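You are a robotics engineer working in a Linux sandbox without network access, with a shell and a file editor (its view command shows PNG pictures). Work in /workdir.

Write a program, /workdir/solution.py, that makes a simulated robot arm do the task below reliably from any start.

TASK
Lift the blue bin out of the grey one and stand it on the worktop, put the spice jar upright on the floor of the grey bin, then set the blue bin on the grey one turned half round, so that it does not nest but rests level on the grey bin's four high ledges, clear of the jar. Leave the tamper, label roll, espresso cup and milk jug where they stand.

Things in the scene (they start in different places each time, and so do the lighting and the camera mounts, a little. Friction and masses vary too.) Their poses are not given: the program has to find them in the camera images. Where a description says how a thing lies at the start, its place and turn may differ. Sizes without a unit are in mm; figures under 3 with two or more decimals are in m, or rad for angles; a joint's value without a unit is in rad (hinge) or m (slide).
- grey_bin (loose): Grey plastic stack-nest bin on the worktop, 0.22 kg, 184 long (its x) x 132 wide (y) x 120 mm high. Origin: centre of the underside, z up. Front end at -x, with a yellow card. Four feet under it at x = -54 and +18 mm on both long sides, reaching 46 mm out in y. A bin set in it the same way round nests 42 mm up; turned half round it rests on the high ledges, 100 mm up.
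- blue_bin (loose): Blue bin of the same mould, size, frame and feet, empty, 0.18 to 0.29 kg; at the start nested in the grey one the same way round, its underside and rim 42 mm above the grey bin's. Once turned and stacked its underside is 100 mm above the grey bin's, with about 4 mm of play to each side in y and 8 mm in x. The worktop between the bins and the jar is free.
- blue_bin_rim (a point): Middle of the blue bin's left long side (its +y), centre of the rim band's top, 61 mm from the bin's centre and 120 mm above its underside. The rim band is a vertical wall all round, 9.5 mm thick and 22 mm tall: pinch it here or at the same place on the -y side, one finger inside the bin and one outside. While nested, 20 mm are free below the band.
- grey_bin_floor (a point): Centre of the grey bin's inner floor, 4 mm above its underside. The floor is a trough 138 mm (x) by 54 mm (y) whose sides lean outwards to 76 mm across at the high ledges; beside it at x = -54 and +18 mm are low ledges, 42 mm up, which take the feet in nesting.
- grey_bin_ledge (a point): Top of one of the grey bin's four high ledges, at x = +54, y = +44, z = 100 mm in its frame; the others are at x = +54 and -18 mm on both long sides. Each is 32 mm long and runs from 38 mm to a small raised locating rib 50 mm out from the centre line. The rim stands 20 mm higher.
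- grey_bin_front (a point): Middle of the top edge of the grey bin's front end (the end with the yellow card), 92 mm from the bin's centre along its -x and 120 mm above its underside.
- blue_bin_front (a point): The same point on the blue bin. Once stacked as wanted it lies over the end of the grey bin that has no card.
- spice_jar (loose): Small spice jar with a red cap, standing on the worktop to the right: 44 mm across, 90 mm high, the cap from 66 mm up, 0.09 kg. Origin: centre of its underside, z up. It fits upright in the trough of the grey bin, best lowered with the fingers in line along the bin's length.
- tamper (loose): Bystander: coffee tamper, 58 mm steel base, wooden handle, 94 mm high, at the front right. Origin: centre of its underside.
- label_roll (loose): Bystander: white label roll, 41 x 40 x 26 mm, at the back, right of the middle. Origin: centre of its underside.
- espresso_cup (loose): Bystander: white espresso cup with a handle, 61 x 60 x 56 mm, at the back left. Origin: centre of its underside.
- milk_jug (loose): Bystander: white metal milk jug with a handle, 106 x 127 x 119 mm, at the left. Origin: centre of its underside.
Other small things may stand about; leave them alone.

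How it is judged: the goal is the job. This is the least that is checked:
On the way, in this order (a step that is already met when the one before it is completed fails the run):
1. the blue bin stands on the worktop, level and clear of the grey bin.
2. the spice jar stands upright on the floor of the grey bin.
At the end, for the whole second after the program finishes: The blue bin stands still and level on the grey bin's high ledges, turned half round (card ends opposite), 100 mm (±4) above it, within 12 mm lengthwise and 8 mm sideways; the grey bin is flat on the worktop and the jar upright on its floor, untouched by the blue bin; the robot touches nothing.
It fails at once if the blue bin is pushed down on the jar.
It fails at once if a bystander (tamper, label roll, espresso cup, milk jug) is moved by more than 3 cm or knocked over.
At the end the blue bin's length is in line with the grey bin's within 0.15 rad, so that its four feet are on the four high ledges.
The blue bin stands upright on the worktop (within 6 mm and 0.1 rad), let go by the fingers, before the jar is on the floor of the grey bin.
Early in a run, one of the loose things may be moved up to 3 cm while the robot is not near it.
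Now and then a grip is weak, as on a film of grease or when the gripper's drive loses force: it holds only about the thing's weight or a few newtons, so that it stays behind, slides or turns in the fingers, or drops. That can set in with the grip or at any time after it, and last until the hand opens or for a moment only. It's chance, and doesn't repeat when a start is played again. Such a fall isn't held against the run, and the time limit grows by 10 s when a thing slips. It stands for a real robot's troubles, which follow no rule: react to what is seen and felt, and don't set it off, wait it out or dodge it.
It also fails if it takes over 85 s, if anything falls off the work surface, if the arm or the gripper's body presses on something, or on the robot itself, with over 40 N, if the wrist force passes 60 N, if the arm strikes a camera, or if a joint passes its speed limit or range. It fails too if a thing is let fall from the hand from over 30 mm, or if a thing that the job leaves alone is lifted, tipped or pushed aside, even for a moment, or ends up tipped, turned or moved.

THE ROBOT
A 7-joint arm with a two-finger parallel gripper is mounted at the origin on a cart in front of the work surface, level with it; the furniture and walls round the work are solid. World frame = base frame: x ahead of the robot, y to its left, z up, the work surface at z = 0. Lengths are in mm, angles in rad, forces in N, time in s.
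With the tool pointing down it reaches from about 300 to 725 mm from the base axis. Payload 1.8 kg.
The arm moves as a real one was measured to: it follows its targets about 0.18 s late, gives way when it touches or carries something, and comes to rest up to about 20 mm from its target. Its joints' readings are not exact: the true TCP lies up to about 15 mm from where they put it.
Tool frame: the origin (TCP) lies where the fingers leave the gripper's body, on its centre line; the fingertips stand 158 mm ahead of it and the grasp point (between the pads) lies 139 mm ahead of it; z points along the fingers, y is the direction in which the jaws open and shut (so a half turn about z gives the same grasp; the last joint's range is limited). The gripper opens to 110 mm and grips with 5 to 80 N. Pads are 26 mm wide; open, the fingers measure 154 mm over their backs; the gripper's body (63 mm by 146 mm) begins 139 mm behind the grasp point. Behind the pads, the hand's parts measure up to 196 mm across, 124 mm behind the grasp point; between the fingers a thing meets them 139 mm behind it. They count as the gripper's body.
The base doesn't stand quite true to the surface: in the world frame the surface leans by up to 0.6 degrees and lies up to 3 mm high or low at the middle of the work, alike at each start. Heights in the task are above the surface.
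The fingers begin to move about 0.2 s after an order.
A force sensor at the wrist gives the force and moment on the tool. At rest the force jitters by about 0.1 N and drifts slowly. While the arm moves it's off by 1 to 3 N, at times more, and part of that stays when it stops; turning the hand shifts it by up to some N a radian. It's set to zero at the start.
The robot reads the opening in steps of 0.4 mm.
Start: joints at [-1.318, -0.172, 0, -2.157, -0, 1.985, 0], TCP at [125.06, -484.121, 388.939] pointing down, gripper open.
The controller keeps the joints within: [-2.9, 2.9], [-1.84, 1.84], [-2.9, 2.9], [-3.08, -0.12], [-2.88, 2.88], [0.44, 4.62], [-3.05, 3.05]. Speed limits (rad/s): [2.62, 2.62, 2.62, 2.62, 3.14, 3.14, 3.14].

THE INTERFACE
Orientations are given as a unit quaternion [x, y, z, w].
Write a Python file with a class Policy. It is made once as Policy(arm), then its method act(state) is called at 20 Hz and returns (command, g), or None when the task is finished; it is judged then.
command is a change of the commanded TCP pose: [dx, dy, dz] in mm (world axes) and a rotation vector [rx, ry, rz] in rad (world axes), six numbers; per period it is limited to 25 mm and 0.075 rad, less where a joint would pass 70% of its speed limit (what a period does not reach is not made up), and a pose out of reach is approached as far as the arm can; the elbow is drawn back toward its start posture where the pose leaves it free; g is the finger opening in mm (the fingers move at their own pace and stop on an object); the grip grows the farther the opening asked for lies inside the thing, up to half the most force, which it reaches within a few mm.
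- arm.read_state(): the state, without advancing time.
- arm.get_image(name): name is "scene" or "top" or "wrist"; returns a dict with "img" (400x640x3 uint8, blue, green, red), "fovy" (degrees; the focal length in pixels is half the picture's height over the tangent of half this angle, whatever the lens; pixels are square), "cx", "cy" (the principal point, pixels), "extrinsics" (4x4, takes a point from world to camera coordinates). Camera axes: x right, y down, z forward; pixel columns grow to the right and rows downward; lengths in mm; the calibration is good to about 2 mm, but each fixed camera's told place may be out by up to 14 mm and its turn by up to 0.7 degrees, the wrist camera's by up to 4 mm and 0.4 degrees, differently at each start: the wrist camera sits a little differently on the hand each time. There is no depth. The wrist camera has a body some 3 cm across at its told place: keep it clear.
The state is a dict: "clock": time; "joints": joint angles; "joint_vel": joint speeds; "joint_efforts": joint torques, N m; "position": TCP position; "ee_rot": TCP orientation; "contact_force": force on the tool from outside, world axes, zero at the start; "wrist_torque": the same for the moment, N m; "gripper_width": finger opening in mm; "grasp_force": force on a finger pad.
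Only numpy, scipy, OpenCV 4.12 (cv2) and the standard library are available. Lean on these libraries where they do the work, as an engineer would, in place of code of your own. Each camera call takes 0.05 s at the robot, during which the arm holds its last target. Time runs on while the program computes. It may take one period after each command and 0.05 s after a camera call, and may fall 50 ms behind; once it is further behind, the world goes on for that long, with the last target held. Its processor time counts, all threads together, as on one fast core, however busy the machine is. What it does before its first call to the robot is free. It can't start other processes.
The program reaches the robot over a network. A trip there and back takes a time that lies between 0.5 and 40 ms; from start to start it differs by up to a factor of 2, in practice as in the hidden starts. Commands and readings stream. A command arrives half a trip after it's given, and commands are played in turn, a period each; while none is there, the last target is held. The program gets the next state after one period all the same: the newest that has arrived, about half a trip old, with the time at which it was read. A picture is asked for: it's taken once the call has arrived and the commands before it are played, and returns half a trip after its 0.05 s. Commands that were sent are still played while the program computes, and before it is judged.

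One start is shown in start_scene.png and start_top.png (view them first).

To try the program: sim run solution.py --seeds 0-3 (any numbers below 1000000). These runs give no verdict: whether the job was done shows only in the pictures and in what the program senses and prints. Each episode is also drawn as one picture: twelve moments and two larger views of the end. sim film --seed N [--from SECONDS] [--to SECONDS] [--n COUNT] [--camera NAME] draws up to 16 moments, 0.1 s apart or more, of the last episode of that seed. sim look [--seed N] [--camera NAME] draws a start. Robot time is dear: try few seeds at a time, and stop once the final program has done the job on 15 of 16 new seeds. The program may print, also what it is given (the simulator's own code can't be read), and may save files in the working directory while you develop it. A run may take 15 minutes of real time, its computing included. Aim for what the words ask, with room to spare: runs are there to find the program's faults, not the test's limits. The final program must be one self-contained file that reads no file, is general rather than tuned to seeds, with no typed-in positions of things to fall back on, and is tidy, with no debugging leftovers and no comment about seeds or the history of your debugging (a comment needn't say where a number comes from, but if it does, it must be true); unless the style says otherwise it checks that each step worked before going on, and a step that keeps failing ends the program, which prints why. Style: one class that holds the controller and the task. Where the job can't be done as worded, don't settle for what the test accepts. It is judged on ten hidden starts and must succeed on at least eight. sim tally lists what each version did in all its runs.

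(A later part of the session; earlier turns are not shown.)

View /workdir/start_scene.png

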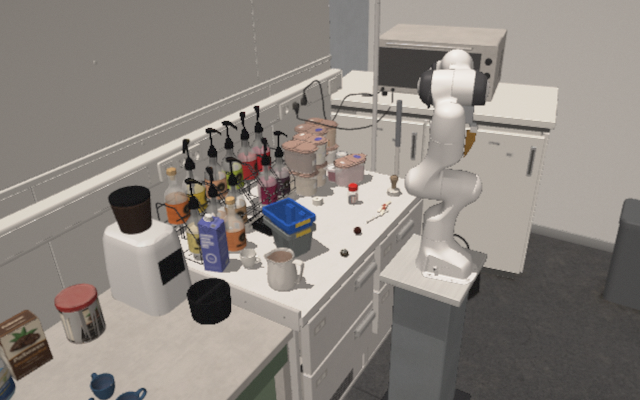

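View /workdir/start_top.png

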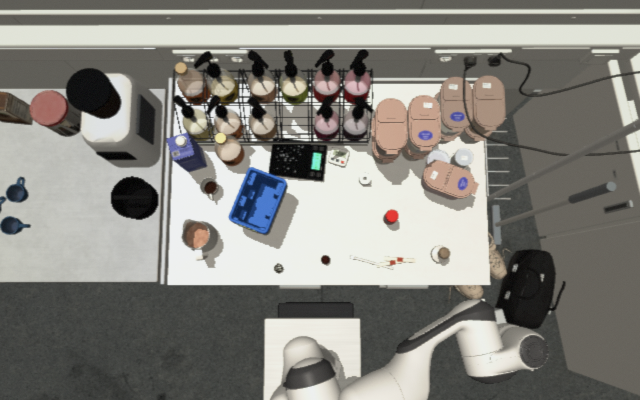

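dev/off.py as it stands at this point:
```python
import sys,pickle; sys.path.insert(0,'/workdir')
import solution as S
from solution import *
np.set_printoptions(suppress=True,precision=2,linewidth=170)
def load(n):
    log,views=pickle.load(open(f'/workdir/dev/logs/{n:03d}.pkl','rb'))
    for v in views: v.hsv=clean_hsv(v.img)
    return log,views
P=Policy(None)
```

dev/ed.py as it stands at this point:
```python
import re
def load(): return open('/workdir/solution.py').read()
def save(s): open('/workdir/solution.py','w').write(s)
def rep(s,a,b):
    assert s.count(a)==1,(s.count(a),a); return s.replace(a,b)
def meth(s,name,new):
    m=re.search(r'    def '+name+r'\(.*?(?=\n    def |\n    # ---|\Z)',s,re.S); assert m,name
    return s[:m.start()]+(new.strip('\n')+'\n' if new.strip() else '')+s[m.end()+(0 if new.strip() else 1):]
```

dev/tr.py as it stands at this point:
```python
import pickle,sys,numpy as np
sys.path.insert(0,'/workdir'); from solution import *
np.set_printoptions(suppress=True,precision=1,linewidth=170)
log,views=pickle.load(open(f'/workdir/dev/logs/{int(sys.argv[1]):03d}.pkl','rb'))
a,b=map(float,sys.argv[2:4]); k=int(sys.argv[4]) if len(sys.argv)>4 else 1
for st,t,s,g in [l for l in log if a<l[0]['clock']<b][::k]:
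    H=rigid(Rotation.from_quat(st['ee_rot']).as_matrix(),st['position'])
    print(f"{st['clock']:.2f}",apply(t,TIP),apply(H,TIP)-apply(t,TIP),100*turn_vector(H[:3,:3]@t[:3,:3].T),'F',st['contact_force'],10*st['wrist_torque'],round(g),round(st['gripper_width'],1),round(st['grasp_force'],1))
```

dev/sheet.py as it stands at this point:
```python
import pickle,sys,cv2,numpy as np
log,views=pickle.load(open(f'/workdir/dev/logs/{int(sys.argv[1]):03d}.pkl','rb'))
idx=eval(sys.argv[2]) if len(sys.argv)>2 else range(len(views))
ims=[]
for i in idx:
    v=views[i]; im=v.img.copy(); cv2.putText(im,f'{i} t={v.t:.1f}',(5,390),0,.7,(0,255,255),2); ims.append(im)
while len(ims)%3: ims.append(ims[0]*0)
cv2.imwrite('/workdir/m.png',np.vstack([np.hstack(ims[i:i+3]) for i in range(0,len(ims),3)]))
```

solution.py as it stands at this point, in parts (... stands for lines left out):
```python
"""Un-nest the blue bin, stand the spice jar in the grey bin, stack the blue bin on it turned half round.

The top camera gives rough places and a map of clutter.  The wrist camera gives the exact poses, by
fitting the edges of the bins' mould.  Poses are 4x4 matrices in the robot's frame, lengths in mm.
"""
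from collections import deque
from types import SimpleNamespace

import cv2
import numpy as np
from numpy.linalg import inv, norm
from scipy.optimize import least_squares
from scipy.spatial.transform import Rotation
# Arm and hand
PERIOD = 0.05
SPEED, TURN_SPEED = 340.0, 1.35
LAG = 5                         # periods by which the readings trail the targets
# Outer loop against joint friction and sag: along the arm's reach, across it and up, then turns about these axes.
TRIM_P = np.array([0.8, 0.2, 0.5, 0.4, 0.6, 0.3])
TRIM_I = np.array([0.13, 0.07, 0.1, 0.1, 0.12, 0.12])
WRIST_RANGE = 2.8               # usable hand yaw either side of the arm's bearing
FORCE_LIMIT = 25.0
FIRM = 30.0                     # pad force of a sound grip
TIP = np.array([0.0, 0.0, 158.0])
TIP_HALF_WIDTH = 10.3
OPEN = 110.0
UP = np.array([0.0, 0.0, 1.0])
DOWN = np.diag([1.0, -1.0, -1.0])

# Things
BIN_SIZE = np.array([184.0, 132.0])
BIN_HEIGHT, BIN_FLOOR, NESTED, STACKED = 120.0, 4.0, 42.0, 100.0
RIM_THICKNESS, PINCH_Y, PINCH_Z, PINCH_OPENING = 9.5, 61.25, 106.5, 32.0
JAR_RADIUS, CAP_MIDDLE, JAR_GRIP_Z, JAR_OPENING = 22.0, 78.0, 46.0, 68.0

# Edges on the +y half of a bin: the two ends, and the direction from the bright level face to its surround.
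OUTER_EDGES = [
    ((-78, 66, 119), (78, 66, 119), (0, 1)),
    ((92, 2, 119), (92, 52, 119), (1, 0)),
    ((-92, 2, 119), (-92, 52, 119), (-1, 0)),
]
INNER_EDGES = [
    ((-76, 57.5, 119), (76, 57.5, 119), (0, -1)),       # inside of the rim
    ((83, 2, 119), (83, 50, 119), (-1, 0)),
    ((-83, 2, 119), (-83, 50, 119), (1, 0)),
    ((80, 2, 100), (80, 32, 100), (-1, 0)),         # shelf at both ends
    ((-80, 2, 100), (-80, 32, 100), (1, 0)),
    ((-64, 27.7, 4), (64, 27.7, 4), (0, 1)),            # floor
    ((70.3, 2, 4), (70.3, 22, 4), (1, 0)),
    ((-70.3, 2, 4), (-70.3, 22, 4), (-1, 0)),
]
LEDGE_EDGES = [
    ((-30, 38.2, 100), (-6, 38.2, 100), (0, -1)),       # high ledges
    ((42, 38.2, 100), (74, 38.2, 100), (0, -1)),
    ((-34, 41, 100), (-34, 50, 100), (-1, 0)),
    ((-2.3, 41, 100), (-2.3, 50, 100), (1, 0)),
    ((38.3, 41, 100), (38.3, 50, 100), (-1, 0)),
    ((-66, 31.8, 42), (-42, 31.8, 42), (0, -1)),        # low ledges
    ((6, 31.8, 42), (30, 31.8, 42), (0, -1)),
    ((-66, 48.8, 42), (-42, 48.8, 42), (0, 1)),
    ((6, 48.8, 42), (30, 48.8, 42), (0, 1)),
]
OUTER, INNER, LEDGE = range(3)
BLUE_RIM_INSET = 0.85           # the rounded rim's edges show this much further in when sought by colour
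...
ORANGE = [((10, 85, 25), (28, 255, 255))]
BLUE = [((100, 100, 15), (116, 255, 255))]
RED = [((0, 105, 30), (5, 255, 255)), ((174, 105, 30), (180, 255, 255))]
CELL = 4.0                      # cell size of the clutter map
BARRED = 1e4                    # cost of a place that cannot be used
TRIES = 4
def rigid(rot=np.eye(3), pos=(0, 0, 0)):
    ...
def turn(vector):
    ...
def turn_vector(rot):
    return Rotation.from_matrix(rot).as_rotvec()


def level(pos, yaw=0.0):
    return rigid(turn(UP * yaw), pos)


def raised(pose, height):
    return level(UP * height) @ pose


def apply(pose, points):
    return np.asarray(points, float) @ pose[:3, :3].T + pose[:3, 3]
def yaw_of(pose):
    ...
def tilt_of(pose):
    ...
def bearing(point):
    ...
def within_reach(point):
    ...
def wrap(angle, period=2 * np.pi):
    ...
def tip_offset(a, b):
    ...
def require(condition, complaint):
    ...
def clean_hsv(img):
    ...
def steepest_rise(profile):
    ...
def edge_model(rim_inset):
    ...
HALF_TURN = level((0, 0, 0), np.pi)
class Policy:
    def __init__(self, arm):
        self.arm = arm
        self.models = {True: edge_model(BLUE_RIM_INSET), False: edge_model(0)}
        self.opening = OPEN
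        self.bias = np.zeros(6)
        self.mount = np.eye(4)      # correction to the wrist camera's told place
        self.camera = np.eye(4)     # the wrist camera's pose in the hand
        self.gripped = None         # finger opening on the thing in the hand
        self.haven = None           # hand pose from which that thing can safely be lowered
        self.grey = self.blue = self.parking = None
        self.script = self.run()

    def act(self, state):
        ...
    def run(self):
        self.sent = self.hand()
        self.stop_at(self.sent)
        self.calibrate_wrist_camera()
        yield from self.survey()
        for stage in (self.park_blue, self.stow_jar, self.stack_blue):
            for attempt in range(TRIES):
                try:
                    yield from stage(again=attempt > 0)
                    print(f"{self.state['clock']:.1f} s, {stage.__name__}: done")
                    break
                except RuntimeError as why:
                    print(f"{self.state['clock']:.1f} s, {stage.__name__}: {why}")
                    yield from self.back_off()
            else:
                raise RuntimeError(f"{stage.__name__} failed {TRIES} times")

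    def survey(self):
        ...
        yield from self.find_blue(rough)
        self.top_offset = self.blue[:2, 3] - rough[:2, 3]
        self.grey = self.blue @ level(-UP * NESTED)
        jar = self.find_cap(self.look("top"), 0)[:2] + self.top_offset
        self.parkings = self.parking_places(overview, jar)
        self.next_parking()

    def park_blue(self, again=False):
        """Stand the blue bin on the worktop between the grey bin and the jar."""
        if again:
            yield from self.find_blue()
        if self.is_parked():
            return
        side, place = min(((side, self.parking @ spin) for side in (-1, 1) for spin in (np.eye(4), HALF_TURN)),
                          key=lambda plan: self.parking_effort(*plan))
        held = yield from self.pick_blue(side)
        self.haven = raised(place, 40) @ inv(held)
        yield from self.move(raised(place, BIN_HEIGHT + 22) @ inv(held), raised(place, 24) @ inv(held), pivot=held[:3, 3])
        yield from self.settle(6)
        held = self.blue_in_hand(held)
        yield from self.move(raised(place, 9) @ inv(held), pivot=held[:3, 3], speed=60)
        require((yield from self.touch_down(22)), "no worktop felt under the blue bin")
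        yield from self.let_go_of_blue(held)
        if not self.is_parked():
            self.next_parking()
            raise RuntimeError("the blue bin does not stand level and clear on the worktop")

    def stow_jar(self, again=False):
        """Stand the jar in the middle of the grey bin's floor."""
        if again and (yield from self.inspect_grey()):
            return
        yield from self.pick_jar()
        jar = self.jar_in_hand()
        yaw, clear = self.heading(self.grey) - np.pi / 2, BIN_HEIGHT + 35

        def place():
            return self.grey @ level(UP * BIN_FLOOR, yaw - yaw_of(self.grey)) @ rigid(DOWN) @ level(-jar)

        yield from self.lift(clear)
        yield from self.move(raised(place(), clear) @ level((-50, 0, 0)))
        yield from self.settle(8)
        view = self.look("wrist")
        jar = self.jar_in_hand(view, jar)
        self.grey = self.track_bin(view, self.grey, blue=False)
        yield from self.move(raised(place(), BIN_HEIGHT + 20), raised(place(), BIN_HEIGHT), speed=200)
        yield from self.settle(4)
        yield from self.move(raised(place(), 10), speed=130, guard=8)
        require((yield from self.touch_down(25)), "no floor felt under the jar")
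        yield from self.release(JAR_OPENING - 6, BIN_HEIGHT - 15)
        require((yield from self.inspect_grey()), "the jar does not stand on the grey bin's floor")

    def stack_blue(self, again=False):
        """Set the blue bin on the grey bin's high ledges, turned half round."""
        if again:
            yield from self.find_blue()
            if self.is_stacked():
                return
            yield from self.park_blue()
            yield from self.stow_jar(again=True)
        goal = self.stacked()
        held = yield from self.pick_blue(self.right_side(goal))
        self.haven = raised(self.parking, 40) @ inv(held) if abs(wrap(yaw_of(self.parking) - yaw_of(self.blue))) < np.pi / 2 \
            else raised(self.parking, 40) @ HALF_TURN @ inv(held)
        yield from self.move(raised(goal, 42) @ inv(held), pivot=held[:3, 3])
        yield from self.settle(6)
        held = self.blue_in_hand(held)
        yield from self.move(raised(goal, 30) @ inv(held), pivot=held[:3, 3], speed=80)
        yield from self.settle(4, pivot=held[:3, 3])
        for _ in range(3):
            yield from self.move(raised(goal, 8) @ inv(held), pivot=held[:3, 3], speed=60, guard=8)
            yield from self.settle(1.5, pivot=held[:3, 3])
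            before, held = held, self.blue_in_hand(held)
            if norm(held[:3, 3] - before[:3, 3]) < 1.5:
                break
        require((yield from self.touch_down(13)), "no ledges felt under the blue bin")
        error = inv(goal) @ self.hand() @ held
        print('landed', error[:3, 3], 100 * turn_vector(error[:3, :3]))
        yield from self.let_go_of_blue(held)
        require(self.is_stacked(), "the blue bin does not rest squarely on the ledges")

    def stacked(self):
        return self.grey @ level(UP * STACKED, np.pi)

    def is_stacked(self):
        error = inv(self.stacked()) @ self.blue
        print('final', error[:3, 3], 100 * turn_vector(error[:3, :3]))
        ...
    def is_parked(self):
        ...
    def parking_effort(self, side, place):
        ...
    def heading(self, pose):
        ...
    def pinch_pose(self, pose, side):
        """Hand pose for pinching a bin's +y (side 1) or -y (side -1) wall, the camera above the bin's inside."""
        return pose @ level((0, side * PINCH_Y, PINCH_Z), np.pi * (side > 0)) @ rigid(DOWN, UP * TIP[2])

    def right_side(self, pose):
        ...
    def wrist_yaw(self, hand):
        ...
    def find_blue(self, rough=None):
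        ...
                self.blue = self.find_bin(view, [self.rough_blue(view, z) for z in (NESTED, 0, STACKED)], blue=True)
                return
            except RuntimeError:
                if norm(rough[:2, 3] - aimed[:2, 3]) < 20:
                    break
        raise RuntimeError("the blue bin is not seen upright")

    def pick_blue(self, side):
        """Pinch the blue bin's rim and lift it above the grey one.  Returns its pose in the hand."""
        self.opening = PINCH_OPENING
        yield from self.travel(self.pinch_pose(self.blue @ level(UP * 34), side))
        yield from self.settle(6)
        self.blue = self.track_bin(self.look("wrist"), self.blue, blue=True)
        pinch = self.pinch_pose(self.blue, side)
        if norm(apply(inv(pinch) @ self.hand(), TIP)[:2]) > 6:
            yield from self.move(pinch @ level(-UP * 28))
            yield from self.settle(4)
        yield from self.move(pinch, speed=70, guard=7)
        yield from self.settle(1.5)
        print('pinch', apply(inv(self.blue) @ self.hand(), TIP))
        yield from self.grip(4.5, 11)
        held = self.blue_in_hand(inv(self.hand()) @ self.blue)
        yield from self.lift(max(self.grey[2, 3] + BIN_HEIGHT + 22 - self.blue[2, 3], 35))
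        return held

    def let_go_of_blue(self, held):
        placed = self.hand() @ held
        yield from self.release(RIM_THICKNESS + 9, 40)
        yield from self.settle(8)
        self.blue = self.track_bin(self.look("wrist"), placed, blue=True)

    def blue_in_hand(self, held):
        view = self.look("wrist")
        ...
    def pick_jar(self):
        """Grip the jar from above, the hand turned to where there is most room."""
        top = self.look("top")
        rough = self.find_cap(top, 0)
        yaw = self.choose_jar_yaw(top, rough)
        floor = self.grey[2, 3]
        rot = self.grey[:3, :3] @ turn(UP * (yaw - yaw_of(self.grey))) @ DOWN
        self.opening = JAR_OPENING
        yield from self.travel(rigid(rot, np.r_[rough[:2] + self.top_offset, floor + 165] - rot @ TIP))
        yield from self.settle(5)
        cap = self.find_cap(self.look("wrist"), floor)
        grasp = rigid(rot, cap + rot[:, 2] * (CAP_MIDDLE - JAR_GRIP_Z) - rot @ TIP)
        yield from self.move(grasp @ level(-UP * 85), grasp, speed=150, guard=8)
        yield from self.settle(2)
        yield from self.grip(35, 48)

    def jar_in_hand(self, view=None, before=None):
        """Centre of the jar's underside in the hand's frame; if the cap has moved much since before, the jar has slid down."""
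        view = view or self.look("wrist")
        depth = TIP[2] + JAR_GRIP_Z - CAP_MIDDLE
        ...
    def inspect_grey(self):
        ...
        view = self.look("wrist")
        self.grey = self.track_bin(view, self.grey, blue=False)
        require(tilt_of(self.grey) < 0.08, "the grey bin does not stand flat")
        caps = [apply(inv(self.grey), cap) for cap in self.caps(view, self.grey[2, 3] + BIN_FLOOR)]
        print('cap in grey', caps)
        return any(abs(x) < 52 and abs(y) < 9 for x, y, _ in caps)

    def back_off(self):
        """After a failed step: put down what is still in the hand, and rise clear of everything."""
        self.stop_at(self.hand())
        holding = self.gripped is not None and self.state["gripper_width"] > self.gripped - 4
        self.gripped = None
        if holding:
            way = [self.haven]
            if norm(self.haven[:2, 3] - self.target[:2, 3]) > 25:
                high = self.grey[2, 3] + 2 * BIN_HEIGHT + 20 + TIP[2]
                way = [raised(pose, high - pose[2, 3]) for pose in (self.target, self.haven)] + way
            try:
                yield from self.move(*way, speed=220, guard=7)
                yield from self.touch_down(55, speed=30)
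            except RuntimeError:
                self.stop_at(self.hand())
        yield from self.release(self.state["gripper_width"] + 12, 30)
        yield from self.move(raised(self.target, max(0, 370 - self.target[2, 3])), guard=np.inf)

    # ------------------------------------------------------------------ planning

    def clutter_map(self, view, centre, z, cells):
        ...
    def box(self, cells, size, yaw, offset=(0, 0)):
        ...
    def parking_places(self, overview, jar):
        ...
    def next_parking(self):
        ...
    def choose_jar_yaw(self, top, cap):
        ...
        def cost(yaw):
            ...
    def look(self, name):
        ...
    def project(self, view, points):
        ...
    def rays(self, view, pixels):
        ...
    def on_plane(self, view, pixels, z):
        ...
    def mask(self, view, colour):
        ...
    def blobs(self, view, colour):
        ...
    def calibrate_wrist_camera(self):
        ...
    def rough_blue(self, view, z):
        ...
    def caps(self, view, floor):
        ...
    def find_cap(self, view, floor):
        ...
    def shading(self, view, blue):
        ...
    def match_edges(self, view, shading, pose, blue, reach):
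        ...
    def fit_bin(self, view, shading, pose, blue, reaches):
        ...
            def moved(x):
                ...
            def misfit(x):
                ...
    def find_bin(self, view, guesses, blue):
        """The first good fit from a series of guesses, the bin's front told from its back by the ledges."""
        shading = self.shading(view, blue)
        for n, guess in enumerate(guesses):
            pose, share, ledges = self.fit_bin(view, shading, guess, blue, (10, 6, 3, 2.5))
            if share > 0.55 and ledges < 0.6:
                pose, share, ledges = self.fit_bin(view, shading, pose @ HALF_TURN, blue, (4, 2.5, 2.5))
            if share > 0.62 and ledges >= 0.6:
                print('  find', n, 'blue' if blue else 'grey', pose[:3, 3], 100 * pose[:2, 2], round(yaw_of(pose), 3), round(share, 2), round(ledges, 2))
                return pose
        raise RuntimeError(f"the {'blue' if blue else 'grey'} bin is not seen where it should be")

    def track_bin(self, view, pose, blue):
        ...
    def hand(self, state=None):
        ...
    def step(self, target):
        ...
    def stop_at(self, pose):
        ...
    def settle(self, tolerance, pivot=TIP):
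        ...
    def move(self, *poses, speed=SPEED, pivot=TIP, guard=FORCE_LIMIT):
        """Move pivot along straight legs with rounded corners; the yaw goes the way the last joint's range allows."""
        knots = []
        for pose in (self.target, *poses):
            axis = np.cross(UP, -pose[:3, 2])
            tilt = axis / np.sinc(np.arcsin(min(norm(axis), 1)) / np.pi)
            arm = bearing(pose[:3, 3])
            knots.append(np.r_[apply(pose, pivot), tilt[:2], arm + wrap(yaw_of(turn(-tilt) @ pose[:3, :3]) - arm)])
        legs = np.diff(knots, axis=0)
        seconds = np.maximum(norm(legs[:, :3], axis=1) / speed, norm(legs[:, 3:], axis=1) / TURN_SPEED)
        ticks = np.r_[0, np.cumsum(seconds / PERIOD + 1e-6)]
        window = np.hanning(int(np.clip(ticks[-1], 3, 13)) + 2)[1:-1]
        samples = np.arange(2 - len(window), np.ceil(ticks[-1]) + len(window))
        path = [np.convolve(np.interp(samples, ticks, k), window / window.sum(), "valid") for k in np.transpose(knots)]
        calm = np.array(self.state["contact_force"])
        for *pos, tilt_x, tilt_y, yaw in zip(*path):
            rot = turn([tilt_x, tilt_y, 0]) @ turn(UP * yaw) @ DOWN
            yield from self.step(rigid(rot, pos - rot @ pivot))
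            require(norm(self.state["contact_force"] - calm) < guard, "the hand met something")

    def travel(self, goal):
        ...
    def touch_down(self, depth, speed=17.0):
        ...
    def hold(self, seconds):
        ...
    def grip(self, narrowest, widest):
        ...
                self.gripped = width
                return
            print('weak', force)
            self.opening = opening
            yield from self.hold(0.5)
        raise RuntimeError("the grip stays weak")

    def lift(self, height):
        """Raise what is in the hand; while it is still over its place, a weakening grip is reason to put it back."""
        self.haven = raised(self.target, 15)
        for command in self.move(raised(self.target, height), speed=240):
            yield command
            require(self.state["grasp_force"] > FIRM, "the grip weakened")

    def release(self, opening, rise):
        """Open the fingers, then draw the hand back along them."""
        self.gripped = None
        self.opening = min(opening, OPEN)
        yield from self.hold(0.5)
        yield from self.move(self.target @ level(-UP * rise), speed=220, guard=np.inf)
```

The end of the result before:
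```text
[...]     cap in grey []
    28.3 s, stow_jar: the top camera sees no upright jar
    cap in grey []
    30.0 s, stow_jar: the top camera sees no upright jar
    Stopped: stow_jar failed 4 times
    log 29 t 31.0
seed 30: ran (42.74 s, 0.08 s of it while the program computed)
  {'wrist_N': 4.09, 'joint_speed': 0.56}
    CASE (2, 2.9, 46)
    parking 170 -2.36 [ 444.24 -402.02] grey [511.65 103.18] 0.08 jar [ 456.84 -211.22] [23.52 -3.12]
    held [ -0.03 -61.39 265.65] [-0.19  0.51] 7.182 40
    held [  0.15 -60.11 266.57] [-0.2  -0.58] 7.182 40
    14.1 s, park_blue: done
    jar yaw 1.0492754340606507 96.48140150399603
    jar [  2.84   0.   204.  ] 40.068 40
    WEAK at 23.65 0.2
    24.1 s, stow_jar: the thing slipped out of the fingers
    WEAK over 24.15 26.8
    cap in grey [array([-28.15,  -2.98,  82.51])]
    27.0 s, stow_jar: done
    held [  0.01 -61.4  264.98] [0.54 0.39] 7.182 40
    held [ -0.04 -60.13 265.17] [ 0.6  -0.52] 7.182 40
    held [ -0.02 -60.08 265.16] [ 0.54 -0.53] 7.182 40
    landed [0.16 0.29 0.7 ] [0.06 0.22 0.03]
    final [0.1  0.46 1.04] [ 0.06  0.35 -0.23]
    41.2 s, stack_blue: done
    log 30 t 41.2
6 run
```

```bash
cd /workdir; python3 - <<'E'
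import sys; sys.path.insert(0,'/workdir/dev')
from off import *
def at(n,t,name='wrist'):
    log,V=load(n); v=min((v for v in V if v.name==name),key=lambda v:abs(v.t-t)); im=v.img.copy(); cv2.putText(im,f'{n} {V.index(v) if 0 else ""} t={v.t:.1f}',(5,390),0,.7,(0,255,255),2); return im
ims=[at(31,18.3),at(31,49.1),at(31,76.2),at(27,40.2),at(26,42),at(26,47),at(26,55,'scene'),at(29,31,'top'),at(29,31)]
cv2.imwrite('/workdir/m.png',np.vstack([np.hstack(ims[i:i+3]) for i in range(0,9,3)]))
m=0
for n in range(6,32):
    log,V=load(n)
    d=[(st['joints'][6],P.wrist_yaw(P.hand(st))) for st,*_ in log[::5]]; d=np.array(d); k=abs(d[:,1])>2
    if k.any(): print(n,abs(d[:,0]).max().round(2),abs(d[k].sum(1)).max().round(2),end=' | ')
E
echo; python3 dev/tr.py 31 9 10.6 2;echo; python3 dev/tr.py 31 45.5 49.3 3
```

View /workdir/m.png

```text
6 2.41 0.05 | 7 2.53 0.03 | 10 2.51 0.2 | 11 2.68 0.03 | 12 2.1 0.04 | 13 2.65 0.03 | 15 2.68 0.05 | 16 2.07 0.01 | 17 2.74 0.03 | 18 2.15 0.11 | 19 2.47 0.04 | 21 2.63 0.05 | 23 2.44 0.05 | 25 2.65 0.05 | 26 2.18 0.03 | 28 2.14 0.03 | 31 2.5 0.08 | 
9.04 [516.7 234.9 150.6] [ 0.7 -1.7  0.4] [-0.5 -0.2  0.1] F [0.  1.1 0.1] [0.8 0.5 0.1] 32 32.1 0.0
9.14 [516.7 234.9 150.6] [ 0.7 -1.5  0.4] [-0.4 -0.2  0.1] F [-0.   1.2  0.2] [0.4 0.7 0.3] 32 32.1 0.0
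9.24 [516.7 234.9 150.6] [ 0.6 -1.3  0.4] [-0.3 -0.1  0.1] F [0.  0.8 0.1] [0.8 0.4 0.1] 0 32.1 0.0
9.34 [516.7 234.9 150.6] [ 0.5 -1.2  0.3] [-0.3 -0.1  0. ] F [-0.1  1.   0.2] [0.6 0.5 0.1] 0 32.1 0.0
9.44 [516.7 234.9 150.6] [ 0.4 -1.1  0.3] [-0.3 -0.1  0. ] F [-0.2  0.8  0.2] [ 0.7  0.4 -0. ] 0 25.3 0.0
9.54 [516.7 234.9 150.6] [ 0.7 -0.4  0.4] [-0.1 -0.2  0. ] F [-0.3  0.9  1.9] [ 1.4  2.6 -0. ] 0 7.2 40.0
9.64 [516.7 234.9 150.6] [ 0.7 -0.3  0.4] [-0.1 -0.2  0. ] F [-0.3  0.7  2.5] [-0.2  2.9  0.2] 0 7.2 40.0
9.74 [516.7 234.9 150.9] [ 0.7 -0.4  0. ] [-0.1 -0.2  0. ] F [-0.6  0.8  2.6] [-0.1  3.2 -0. ] 0 7.2 40.0
9.90 [516.7 234.9 155.7] [ 0.7 -0.4 -4.8] [-0.1 -0.2  0. ] F [-0.6  0.8  3. ] [-0.1  3.5 -0. ] 0 7.2 40.0
10.00 [516.7 234.9 170.3] [  0.7  -0.4 -19.4] [-0.1 -0.2  0. ] F [-0.2  1.1  1.7] [0.9 1.3 0. ] 0 6.0 37.2
10.10 [516.7 234.9 192.6] [  0.8  -0.1 -41.3] [-0.1 -0.3  0. ] F [ 0.2  1.5 -1.6] [1.9 0.4 0.2] 0 6.0 37.2
10.20 [516.7 234.9 216.4] [  2.1   0.8 -61.8] [ 0.2 -0.7  0.1] F [ 0.3  2.  -4.5] [3.  0.2 0. ] 0 6.0 37.2
10.30 [516.7 234.9 237.2] [  2.8   1.2 -70.9] [ 0.1 -0.6  0. ] F [ 0.1  1.  -3.9] [1.3 1.1 0.1] 0 3.4 31.3
10.40 [520.  235.9 176.3] [ 0.6 -0.3 12.5] [-0.1 -0.1 -0.1] F [-0.6  1.1 -2.7] [0.6 0.6 0.1] 13 0.4 0.0
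10.50 [520.  235.9 176.3] [ 2.1 -0.4 39.3] [ 0.2 -0.8 -0.1] F [0.5 0.8 1.7] [0.4 0.3 0.3] 13 0.4 0.0

45.51 [580.1  67.6 108.7] [0.7 0.8 1.2] [0.3 0.1 0.6] F [-1.1  1.1  0.2] [-0.4  0.5  0.2] 32 32.1 0.0
45.66 [580.1  67.6 108.7] [0.5 0.6 0.8] [0.2 0.1 0.6] F [-1.1  1.3  0.1] [-0.   0.8  0.3] 0 32.1 0.0
45.81 [580.1  67.6 108.7] [0.2 0.5 0.4] [0.2 0.2 0.7] F [-1.2  1.1  0.3] [-0.3  0.5  0.4] 0 25.3 0.0
45.96 [580.1  67.6 108.7] [0.3 0.5 0.2] [0.2 0.1 0.7] F [-1.5  1.   1.1] [-0.5  1.4 -0.1] 0 6.0 40.0
46.11 [580.1  67.6 108.9] [0.3 0.5 0. ] [0.3 0.1 0.8] F [-1.4  1.1  1.3] [-0.4  1.4  0. ] 0 6.0 40.0
46.33 [580.1  67.6 114.3] [ 0.3  0.5 -5.4] [0.3 0.1 0.8] F [-1.4  1.   1.6] [-0.1  1.6 -0. ] 0 6.0 40.0
46.48 [580.1  67.6 135.1] [  0.3   0.5 -26.1] [0.3 0.1 0.8] F [-1.8  1.  -0.7] [-0.1  2.3  0.4] 0 6.0 40.0
46.62 [580.1  67.6 168.7] [  1.6   1.  -56.5] [ 0.2 -0.4  0.7] F [-1.5  0.6 -3.9] [-0.4  1.   0.5] 0 6.0 40.1
46.77 [580.1  67.6 204.6] [  3.6   1.2 -74.3] [ 0.2 -0.9  0.7] F [-0.1  0.3 -4.7] [-1.  -1.9  0.2] 0 5.7 40.6
46.92 [580.1  67.6 234.9] [  3.7   1.3 -69.1] [ 0.3 -0.6  0.6] F [-1.3  0.1 -3.1] [-0.6 -0.6  0.4] 0 5.7 40.4
47.08 [580.1  67.6 249.7] [  3.4   1.4 -43. ] [ 0.5 -1.1  0.6] F [-2.   0.6 -1. ] [-0.8 -0.7  0.4] 0 5.7 40.4
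47.23 [580.1  67.6 251.9] [  2.    1.3 -15.1] [ 0.6 -1.7  0.5] F [-1.8  1.4 -0.9] [-0.7 -0.5  0.3] 0 5.7 40.3
47.38 [580.   68.2 252. ] [ 0.4  0.3 -4. ] [ 0.5 -1.4  1.2] F [-0.5  1.3 -1.9] [-0.7 -1.1  0.2] 0 5.7 40.3
47.52 [579.3  72.5 252. ] [-1.3 -4.5 -4.5] [ 0.1 -0.5  6.8] F [-1.2  0.8 -2.6] [-1.2 -0.   0.4] 0 5.7 40.3
47.67 [576.7  82.9 252.1] [  1.4 -13.6  -5.6] [-0.3  0.1 17.6] F [-0.6  0.8 -3.2] [-1.8 -0.7  0.5] 0 5.7 40.3
47.83 [571.3  98.  252.2] [  7.1 -23.   -5.4] [-0.6  0.2 27.2] F [-0.8  0.7 -2.4] [-1.9 -1.3  0.4] 0 5.7 40.3
47.98 [563.9 115.4 252.2] [ 13.  -28.8  -5.4] [-0.8  0.4 31. ] F [-0.7  0.  -3.3] [-2.1 -1.   0.5] 0 5.7 40.3
48.12 [554.7 134.6 252.1] [ 19.3 -30.7  -5.3] [-1.1  0.5 32. ] F [-0.5  1.5 -1.9] [-1.3 -0.5  0.3] 0 5.7 40.3
48.27 [544.4 156.1 252. ] [ 25.  -31.6  -5.3] [-1.4  0.6 32.3] F [-0.4  1.6 -2.6] [-1.1 -0.7  0.3] 0 5.7 40.3
48.42 [533.4 179.8 251.7] [ 27.6 -34.2  -5.7] [-1.7  0.9 32.3] F [ 0.2  0.4 -3.4] [-0.9 -0.2  0.3] 0 5.7 40.3
48.58 [523.2 203.6 251.4] [ 26.6 -35.5  -5.5] [-1.9  1.1 30.4] F [ 0.9  2.5 -1.7] [-1.   0.2  0.5] 0 5.7 40.3
48.73 [516.6 220.1 251.1] [ 20.8 -27.8  -5. ] [-2.  1. 23.] F [-0.3  1.3 -2.5] [-0.3  0.8  0.2] 0 5.7 40.3
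48.88 [514.4 226.  251.1] [ 12.2 -11.6  -4.8] [-1.9  0.8 11.9] F [-0.5  1.9 -3.6] [1.3 1.5 0. ] 0 5.7 40.3
49.02 [514.2 226.5 251.1] [ 6.4  0.5 -5. ] [-1.7  0.6  4. ] F [ 0.   2.3 -2.2] [1.5 1.5 0.3] 0 5.7 40.3
49.17 [514.2 226.5 251.1] [ 5.3  2.1 -5.3] [-1.7  0.6  1.2] F [-0.2  1.1 -3. ] [0.5 0.7 0.1] 0 5.7 40.3
```

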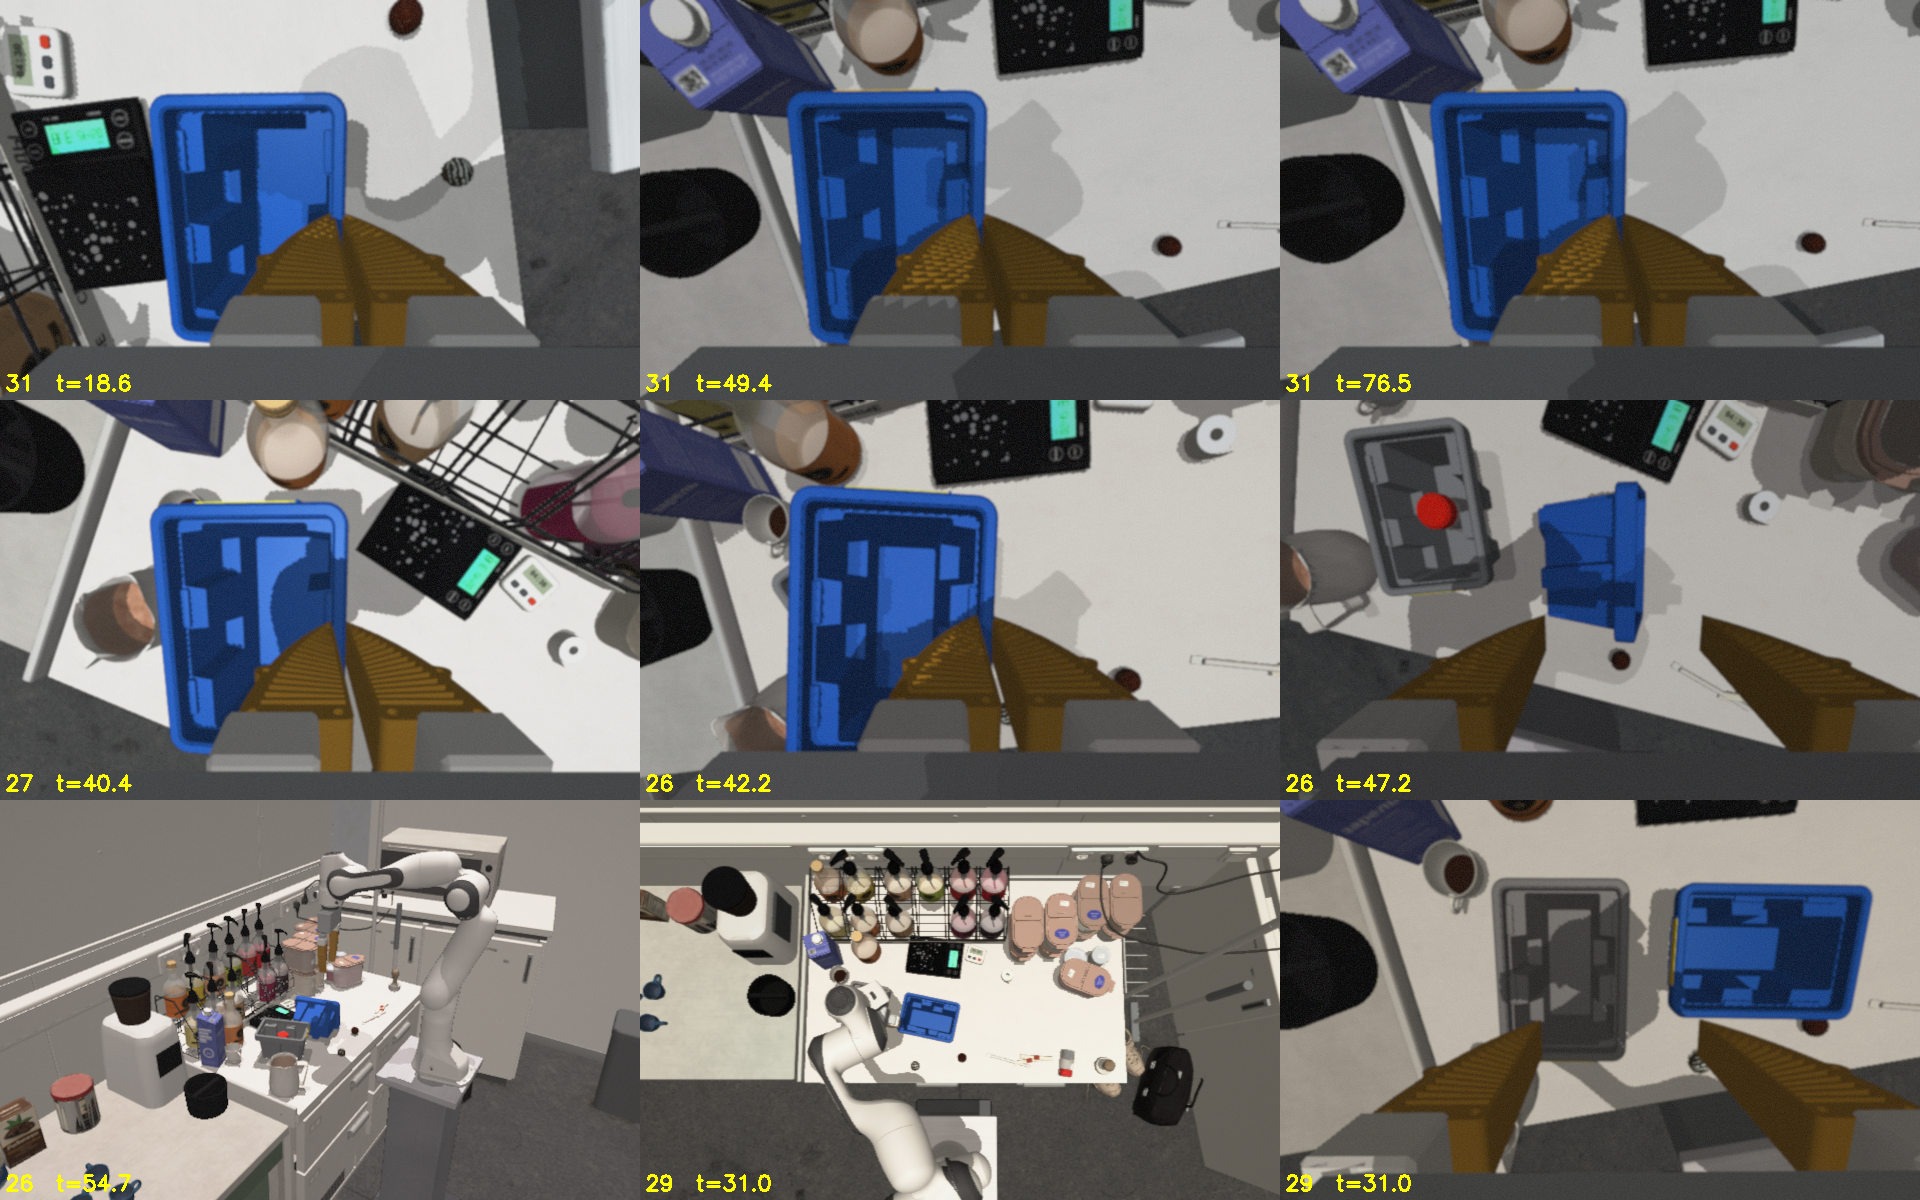

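```bash
cd /workdir; cat > dev/p7.py <<'E'
from ed import *
s=load()
s=rep(s,"RIM_THICKNESS, PINCH_Y, PINCH_Z, PINCH_OPENING = 9.5, 61.25, 106.5, 32.0\n",
"RIM_THICKNESS, PINCH_OPENING = 9.5, 32.0\nPINCH = np.array([16.0, 61.25, 103.5])      # fingertips on the rim band: beside the high ledge's rib they reach deeper\n")
s=rep(s,"level((0, side * PINCH_Y, PINCH_Z), np.pi * (side > 0))","level(PINCH * [1, side, 1], np.pi * (side > 0))")
s=rep(s,"WRIST_RANGE = 2.8 ","WRIST_RANGE = 2.85")
s=rep(s,'''        self.haven = None           # hand pose from which that thing can safely be lowered
        self.grey = self.blue = self.parking = None
''','''        self.held = None            # that thing's pose in the hand
        self.haven = None           # a pose for it from which it can safely be lowered
        self.grey = self.blue = self.parking = None
        self.blue_astray = False    # whether the blue bin has been carried off since self.blue was measured
''')
s=meth(s,'park_blue','''
    def park_blue(self, again=False):
        """Stand the blue bin on the worktop between the grey bin and the jar."""
        if again:
            yield from self.find_blue_again()
        if self.is_parked():
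            return
        side, place = min(((side, self.parking @ spin) for side in (-1, 1) for spin in (np.eye(4), HALF_TURN)),
                          key=lambda plan: self.parking_effort(*plan))
        yield from self.pick_blue(side)
        self.haven = raised(place, 40)
        yield from self.carry(raised(place, BIN_HEIGHT + 22), raised(place, 26))
        yield from self.settle(6)
        self.see_blue_in_hand()
        yield from self.carry(raised(place, 9), speed=60)
        require((yield from self.touch_down(22)), "no worktop felt under the blue bin")
        yield from self.let_go_of_blue(side)
        if not self.is_parked():
            self.next_parking()
            raise RuntimeError("the blue bin does not stand level and clear on the worktop")
''')
s=meth(s,'stow_jar','''
    def stow_jar(self, again=False):
        """Stand the jar in the middle of the grey bin's floor, the fingers in line with the bin's length."""
        if again and (yield from self.inspect_grey()):
            return
        yield from self.pick_jar()
        spot = level(UP * BIN_FLOOR, self.heading(self.grey) - np.pi / 2 - yaw_of(self.grey))
        yield from self.carry(self.grey @ spot @ level((-50, 0, BIN_HEIGHT + 30)))
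        yield from self.settle(8)
        view = self.look("wrist")
        self.see_jar_in_hand(view)
        self.grey = self.track_bin(view, self.grey, blue=False)
        place = self.grey @ spot
        yield from self.carry(raised(place, BIN_HEIGHT + 20), raised(place, BIN_HEIGHT), speed=200)
        yield from self.settle(4)
        yield from self.carry(raised(place, 10), speed=130, guard=8)
        require((yield from self.touch_down(25)), "no floor felt under the jar")
        yield from self.release(JAR_OPENING - 6, BIN_HEIGHT - 15)
        require((yield from self.inspect_grey()), "the jar does not stand on the grey bin's floor")
''')
s=meth(s,'stack_blue','''
    def stack_blue(self, again=False):
        """Set the blue bin on the grey bin's high ledges, turned half round."""
        if again:
            untouched = not self.blue_astray and self.is_parked()
            yield from self.find_blue_again()
            if self.is_stacked():
                return
            if not (untouched and self.is_parked()):
                yield from self.park_blue()
                yield from self.stow_jar(again=True)
        goal = self.stacked()
        side = self.right_side(goal)
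        yield from self.pick_blue(side)
        yield from self.carry(raised(goal, 42))
        yield from self.settle(6)
        self.see_blue_in_hand()
        yield from self.carry(raised(goal, 30), speed=80)
        yield from self.settle(4, pivot=self.held[:3, 3])
        for _ in range(3):
            yield from self.carry(raised(goal, 8), speed=60, guard=8)
            yield from self.settle(1.5, pivot=self.held[:3, 3])
            if self.see_blue_in_hand() < 1.5:
                break
        require((yield from self.touch_down(13)), "no ledges felt under the blue bin")
        error = inv(goal) @ self.hand() @ self.held
        print('landed', error[:3, 3], 100 * turn_vector(error[:3, :3]))
        yield from self.let_go_of_blue(side)
        require(self.is_stacked(), "the blue bin does not rest squarely on the ledges")
''')
s=meth(s,'find_blue','''
    def find_blue(self, rough):
        """Measure the blue bin from above its rough pose."""
        self.opening = OPEN
        for _ in range(3):
            rot = turn(UP * self.heading(rough)) @ DOWN
            yield from self.travel(rigid(rot, rough[:3, 3] + 20 * rot[:, 0] + UP * (BIN_HEIGHT + 330) - rot @ self.eye))
            yield from self.settle(6)
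            view = self.look("wrist")
            aimed, rough = rough, self.rough_blue(view, NESTED)
            leans = [(0, 0, 0)] + [lean * axis for lean in (0.17, -0.17, 0.4, -0.4) for axis in np.eye(3)[:2]]
            standing = [self.rough_blue(view, z) for z in (NESTED, 0, STACKED, 70)]
            try:
                self.blue = self.find_bin(view, (pose @ turned_about(UP * BIN_HEIGHT, lean) for lean in leans for pose in standing), blue=True)
                self.blue_astray = False
                return
            except RuntimeError:
                if norm(rough[:2, 3] - aimed[:2, 3]) < 20:
                    break
        raise RuntimeError("the blue bin is not seen upright")

    def find_blue_again(self):
        """If the blue bin may be anywhere, start from the scene camera, whose view the arm does not block."""
        rough = self.blue
        if self.blue_astray:
            rough = level(self.rough_blue(self.look("scene"), -20)[:3, 3] + UP * 60, yaw_of(self.grey))
        yield from self.find_blue(rough)
''')
s=rep(s,"def raised(",'''def turned_about(point, vector):
    return rigid(turn(vector), point - turn(vector) @ point)


def raised(''')
s=meth(s,'pick_blue','''
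    def pick_blue(self, side):
        """Pinch the blue bin's rim and lift the bin above the grey one."""
        self.opening = PINCH_OPENING
        yield from self.travel(self.pinch_pose(self.blue @ level(UP * 38), side))
        yield from self.settle(6)
        self.blue = self.track_bin(self.look("wrist"), self.blue, blue=True)
        pinch = self.pinch_pose(self.blue, side)
        if norm(apply(inv(pinch) @ self.hand(), TIP)[:2]) > 6:
            yield from self.move(pinch @ level(-UP * 30))
            yield from self.settle(4)
        yield from self.move(pinch, speed=70, guard=7)
        yield from self.settle(1.5)
        print('pinch', apply(inv(self.blue) @ self.hand(), TIP))
        yield from self.grip(4.5, 11)
        self.held = inv(self.hand()) @ self.blue
        self.see_blue_in_hand()
        yield from self.lift(max(self.grey[2, 3] + BIN_HEIGHT + 26 - self.blue[2, 3], 35))
        self.see_blue_in_hand()
        self.blue_astray = True
''')
s=meth(s,'let_go_of_blue','''
    def let_go_of_blue(self, side):
        """Let go of the blue bin and measure how it stands."""
        placed = self.hand() @ self.held
        yield from self.release(RIM_THICKNESS + 9, 35)
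        yield from self.move(self.pinch_pose(raised(placed, 55), side) @ level((-30, -10, 0)))
        self.opening = OPEN
        yield from self.hold(0.3)
        yield from self.settle(8)
        self.blue = self.track_bin(self.look("wrist"), placed, blue=True)
        self.blue_astray = False
''')
s=meth(s,'blue_in_hand','''
    def see_blue_in_hand(self):
        """Measure the held bin, which may have sagged or turned about the pinch.  Returns how far its underside has moved."""
        view, before = self.look("wrist"), self.held
        turns = sorted(((roll, pitch, 0) for roll in np.arange(-0.35, 0.15, 0.07) for pitch in np.linspace(-0.24, 0.24, 7)), key=norm)
        self.held = inv(view.hand) @ self.find_bin(view, (view.hand @ turned_about(TIP - UP * 8, t) @ before for t in turns), blue=True)
        print('held', self.held[:3, 3], 100 * self.held[:2, 2], round(self.state['gripper_width'], 1), round(self.state['grasp_force']))
        return norm(self.held[:3, 3] - before[:3, 3])
''')
s=rep(s,'''        yield from self.grip(35, 48)
''','''        yield from self.grip(35, 48)
        self.held = None
        self.see_jar_in_hand(self.look("wrist"))
        yield from self.lift(BIN_HEIGHT + 35)
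        require(self.see_jar_in_hand(self.look("wrist")) < 12, "the jar slides in the fingers")
''')
s=rep(s,'"""Grip the jar from above, the hand turned to where there is most room."""','"""Grip the jar from above, the hand turned to where there is most room, and lift it above the bins."""')
s=meth(s,'jar_in_hand','''
    def see_jar_in_hand(self, view):
        """Measure the held jar by its cap, a clear shift of which means it has slid down.  Returns how far it has."""
        depth = TIP[2] + JAR_GRIP_Z - CAP_MIDDLE
        expected = self.project(view, apply(view.hand, UP * depth))
        blobs = [b for b in self.blobs(view, RED) if cv2.contourArea(b) > 800 and norm(b.mean((0, 1)) - expected) < 60]
        require(blobs, "the jar is not seen in the hand")
        left, top, width, height = cv2.boundingRect(blobs[0])
        ray = self.rays(view, (left + (width - 1) / 2, top + (height - 1) / 2))[0] @ view.hand[:3, :3]
        cap = self.eye + ray * (depth - self.eye[2]) / ray[2]
        if self.held is not None and cap[0] > self.held[0, 3] + 2.5:
            cap = self.eye + ray * (self.held[0, 3] - self.eye[0]) / ray[0]
        self.held = rigid(DOWN, (cap[0], 0, cap[2] + CAP_MIDDLE))
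        print('jar', self.held[:3, 3], round(self.state['gripper_width'], 1), round(self.state['grasp_force']))
        return cap[2] - depth
''')
s=meth(s,'back_off','''
    def back_off(self):
        """After a failed step: put down what is still in the hand, and rise clear of everything."""
        holding = self.gripped is not None and self.state["gripper_width"] > self.gripped - 4
        self.gripped = None
        if holding:
            self.stop_at(self.hand())
            thing, way = self.target @ self.held, [self.haven]
            if norm(self.haven[:2, 3] - thing[:2, 3]) > 35:
                way[:0] = [raised(pose, self.grey[2, 3] + BIN_HEIGHT + 30 - pose[2, 3]) for pose in (thing, self.haven)]
            with suppress(RuntimeError):        # a touch on the way down ends the descent as well
                yield from self.carry(*way, speed=220, guard=7)
                yield from self.touch_down(55, speed=30)
        yield from self.release(self.state["gripper_width"] + 12, 30)
        yield from self.move(raised(self.target, max(0, CLEAR_HEIGHT - self.target[2, 3])), guard=np.inf)
''')
s=rep(s,"from types import","from contextlib import suppress\nfrom types import")
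s=rep(s,"OPEN = 110.0","OPEN = 110.0\nCLEAR_HEIGHT = 400.0            # TCP height at which the fingertips clear the stacked bins")
s=rep(s,'''            require(norm(self.state["contact_force"] - calm) < guard, "the hand met something")
''','''            if norm(self.state["contact_force"] - calm) > guard:
                self.stop_at(self.hand())
                raise RuntimeError("the hand met something")

    def carry(self, *poses, **options):
        """Move the held thing through poses."""
        yield from self.move(*[pose @ inv(self.held) for pose in poses], pivot=self.held[:3, 3], **options)
''')
s=meth(s,'lift','''
    def lift(self, height):
        """Raise what is in the hand; while it is still over its place, a weakening grip is reason to put it back."""
        self.haven = raised(self.hand() @ self.held, 15)
        for command in chain(self.move(raised(self.target, height), speed=220), self.settle(25)):
            yield command
            require(self.state["grasp_force"] > FIRM, "the grip weakened")
''')
s=rep(s,"from types import","from itertools import chain\nfrom types import")
s=rep(s,"share > 0.55 and ledges < 0.6","share > 0.55 and ledges < 0.3")
s=rep(s,"share > 0.62 and ledges >= 0.6","share > 0.62 and ledges > 0.5")
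save(s)
E
(cd dev; python3 p7.py); python3 - <<'E'
import sys,time; sys.path.insert(0,'/workdir/dev')
from off import *
for n,t in ((31,18.6),(31,49.4),(31,76.5),(27,40.4),(26,42.2),(28,11.5)):
    log,V=load(n); v=min((v for v in V if v.name=='wrist'),key=lambda v:abs(v.t-t)); sh=P.shading(v,True)
    print(n,v.t); seen=[]
    h=rigid(DOWN,(0,-61,264)); h=h if t<30 else h@HALF_TURN
    turns = sorted(((roll, pitch, 0) for roll in np.arange(-0.35, 0.15, 0.07) for pitch in np.linspace(-0.24, 0.24, 7)), key=norm); t0=time.time()
    for i,tt in enumerate(turns):
        p,a,b=P.fit_bin(v,sh,v.hand@turned_about(TIP-UP*8,tt)@h,True,(10,6,3,2.5)); q=inv(v.hand)@p
        if a>.55 and b>.3 and all(norm(q[:3,3]-x)>1 for x in seen): seen.append(q[:3,3]); print('  ',i,np.round(tt,2),q[:3,3],100*q[:2,2],round(a,2),round(b,2))
    print(time.time()-t0)
E
```

```text
31 18.6
   1 [-0.07  0.    0.  ] [ -0.81 -47.03 272.14] [  0.14 -12.18] 0.59 0.58
   9 [-0.14  0.    0.  ] [ -0.81 -45.05 270.97] [  0.07 -14.19] 0.61 0.63
1.0379443168640137
31 49.375
   0 [0. 0. 0.] [  0.15 -49.84 270.06] [ 0.1  -9.41] 0.77 0.9
   2 [0.07 0.   0.  ] [ -0.13 -60.75 275.01] [0.81 0.75] 0.57 0.32
   23 [-0.14  0.16  0.  ] [  0.11 -49.98 271.16] [ 0.19 -9.89] 0.74 0.86
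   37 [-0.14  0.24  0.  ] [  1.11 -50.07 270.66] [-0.54 -9.38] 0.74 0.86
0.9854898452758789
31 76.4667
   0 [0. 0. 0.] [ -0.19 -60.57 278.41] [1.13 0.93] 0.6 0.34
   1 [-0.07  0.    0.  ] [ -0.   -47.47 273.13] [  0.46 -11.77] 0.78 0.86
   11 [ 0.   -0.16  0.  ] [ -1.35 -60.48 278.18] [2.16 0.93] 0.57 0.36
1.0312385559082031
27 40.4083
   0 [0. 0. 0.] [ -2.73 -45.7  269.98] [  1.04 -11.97] 0.72 0.67
   43 [-0.21 -0.24  0.  ] [ -3.1  -45.99 271.82] [  1.49 -12.79] 0.71 0.71
1.0662524700164795
26 42.1667
   2 [0.07 0.   0.  ] [-16.59 -69.01 255.41] [17.26  7.32] 0.77 0.87
1.0868124961853027
28 10.45
   1 [-0.07  0.    0.  ] [ -0.43 -48.88 278.7 ] [ 0.07 -9.02] 0.55 0.32
   9 [-0.14  0.    0.  ] [  0.39 -41.15 273.21] [ -1.05 -15.85] 0.69 0.6
1.0595052242279053
```

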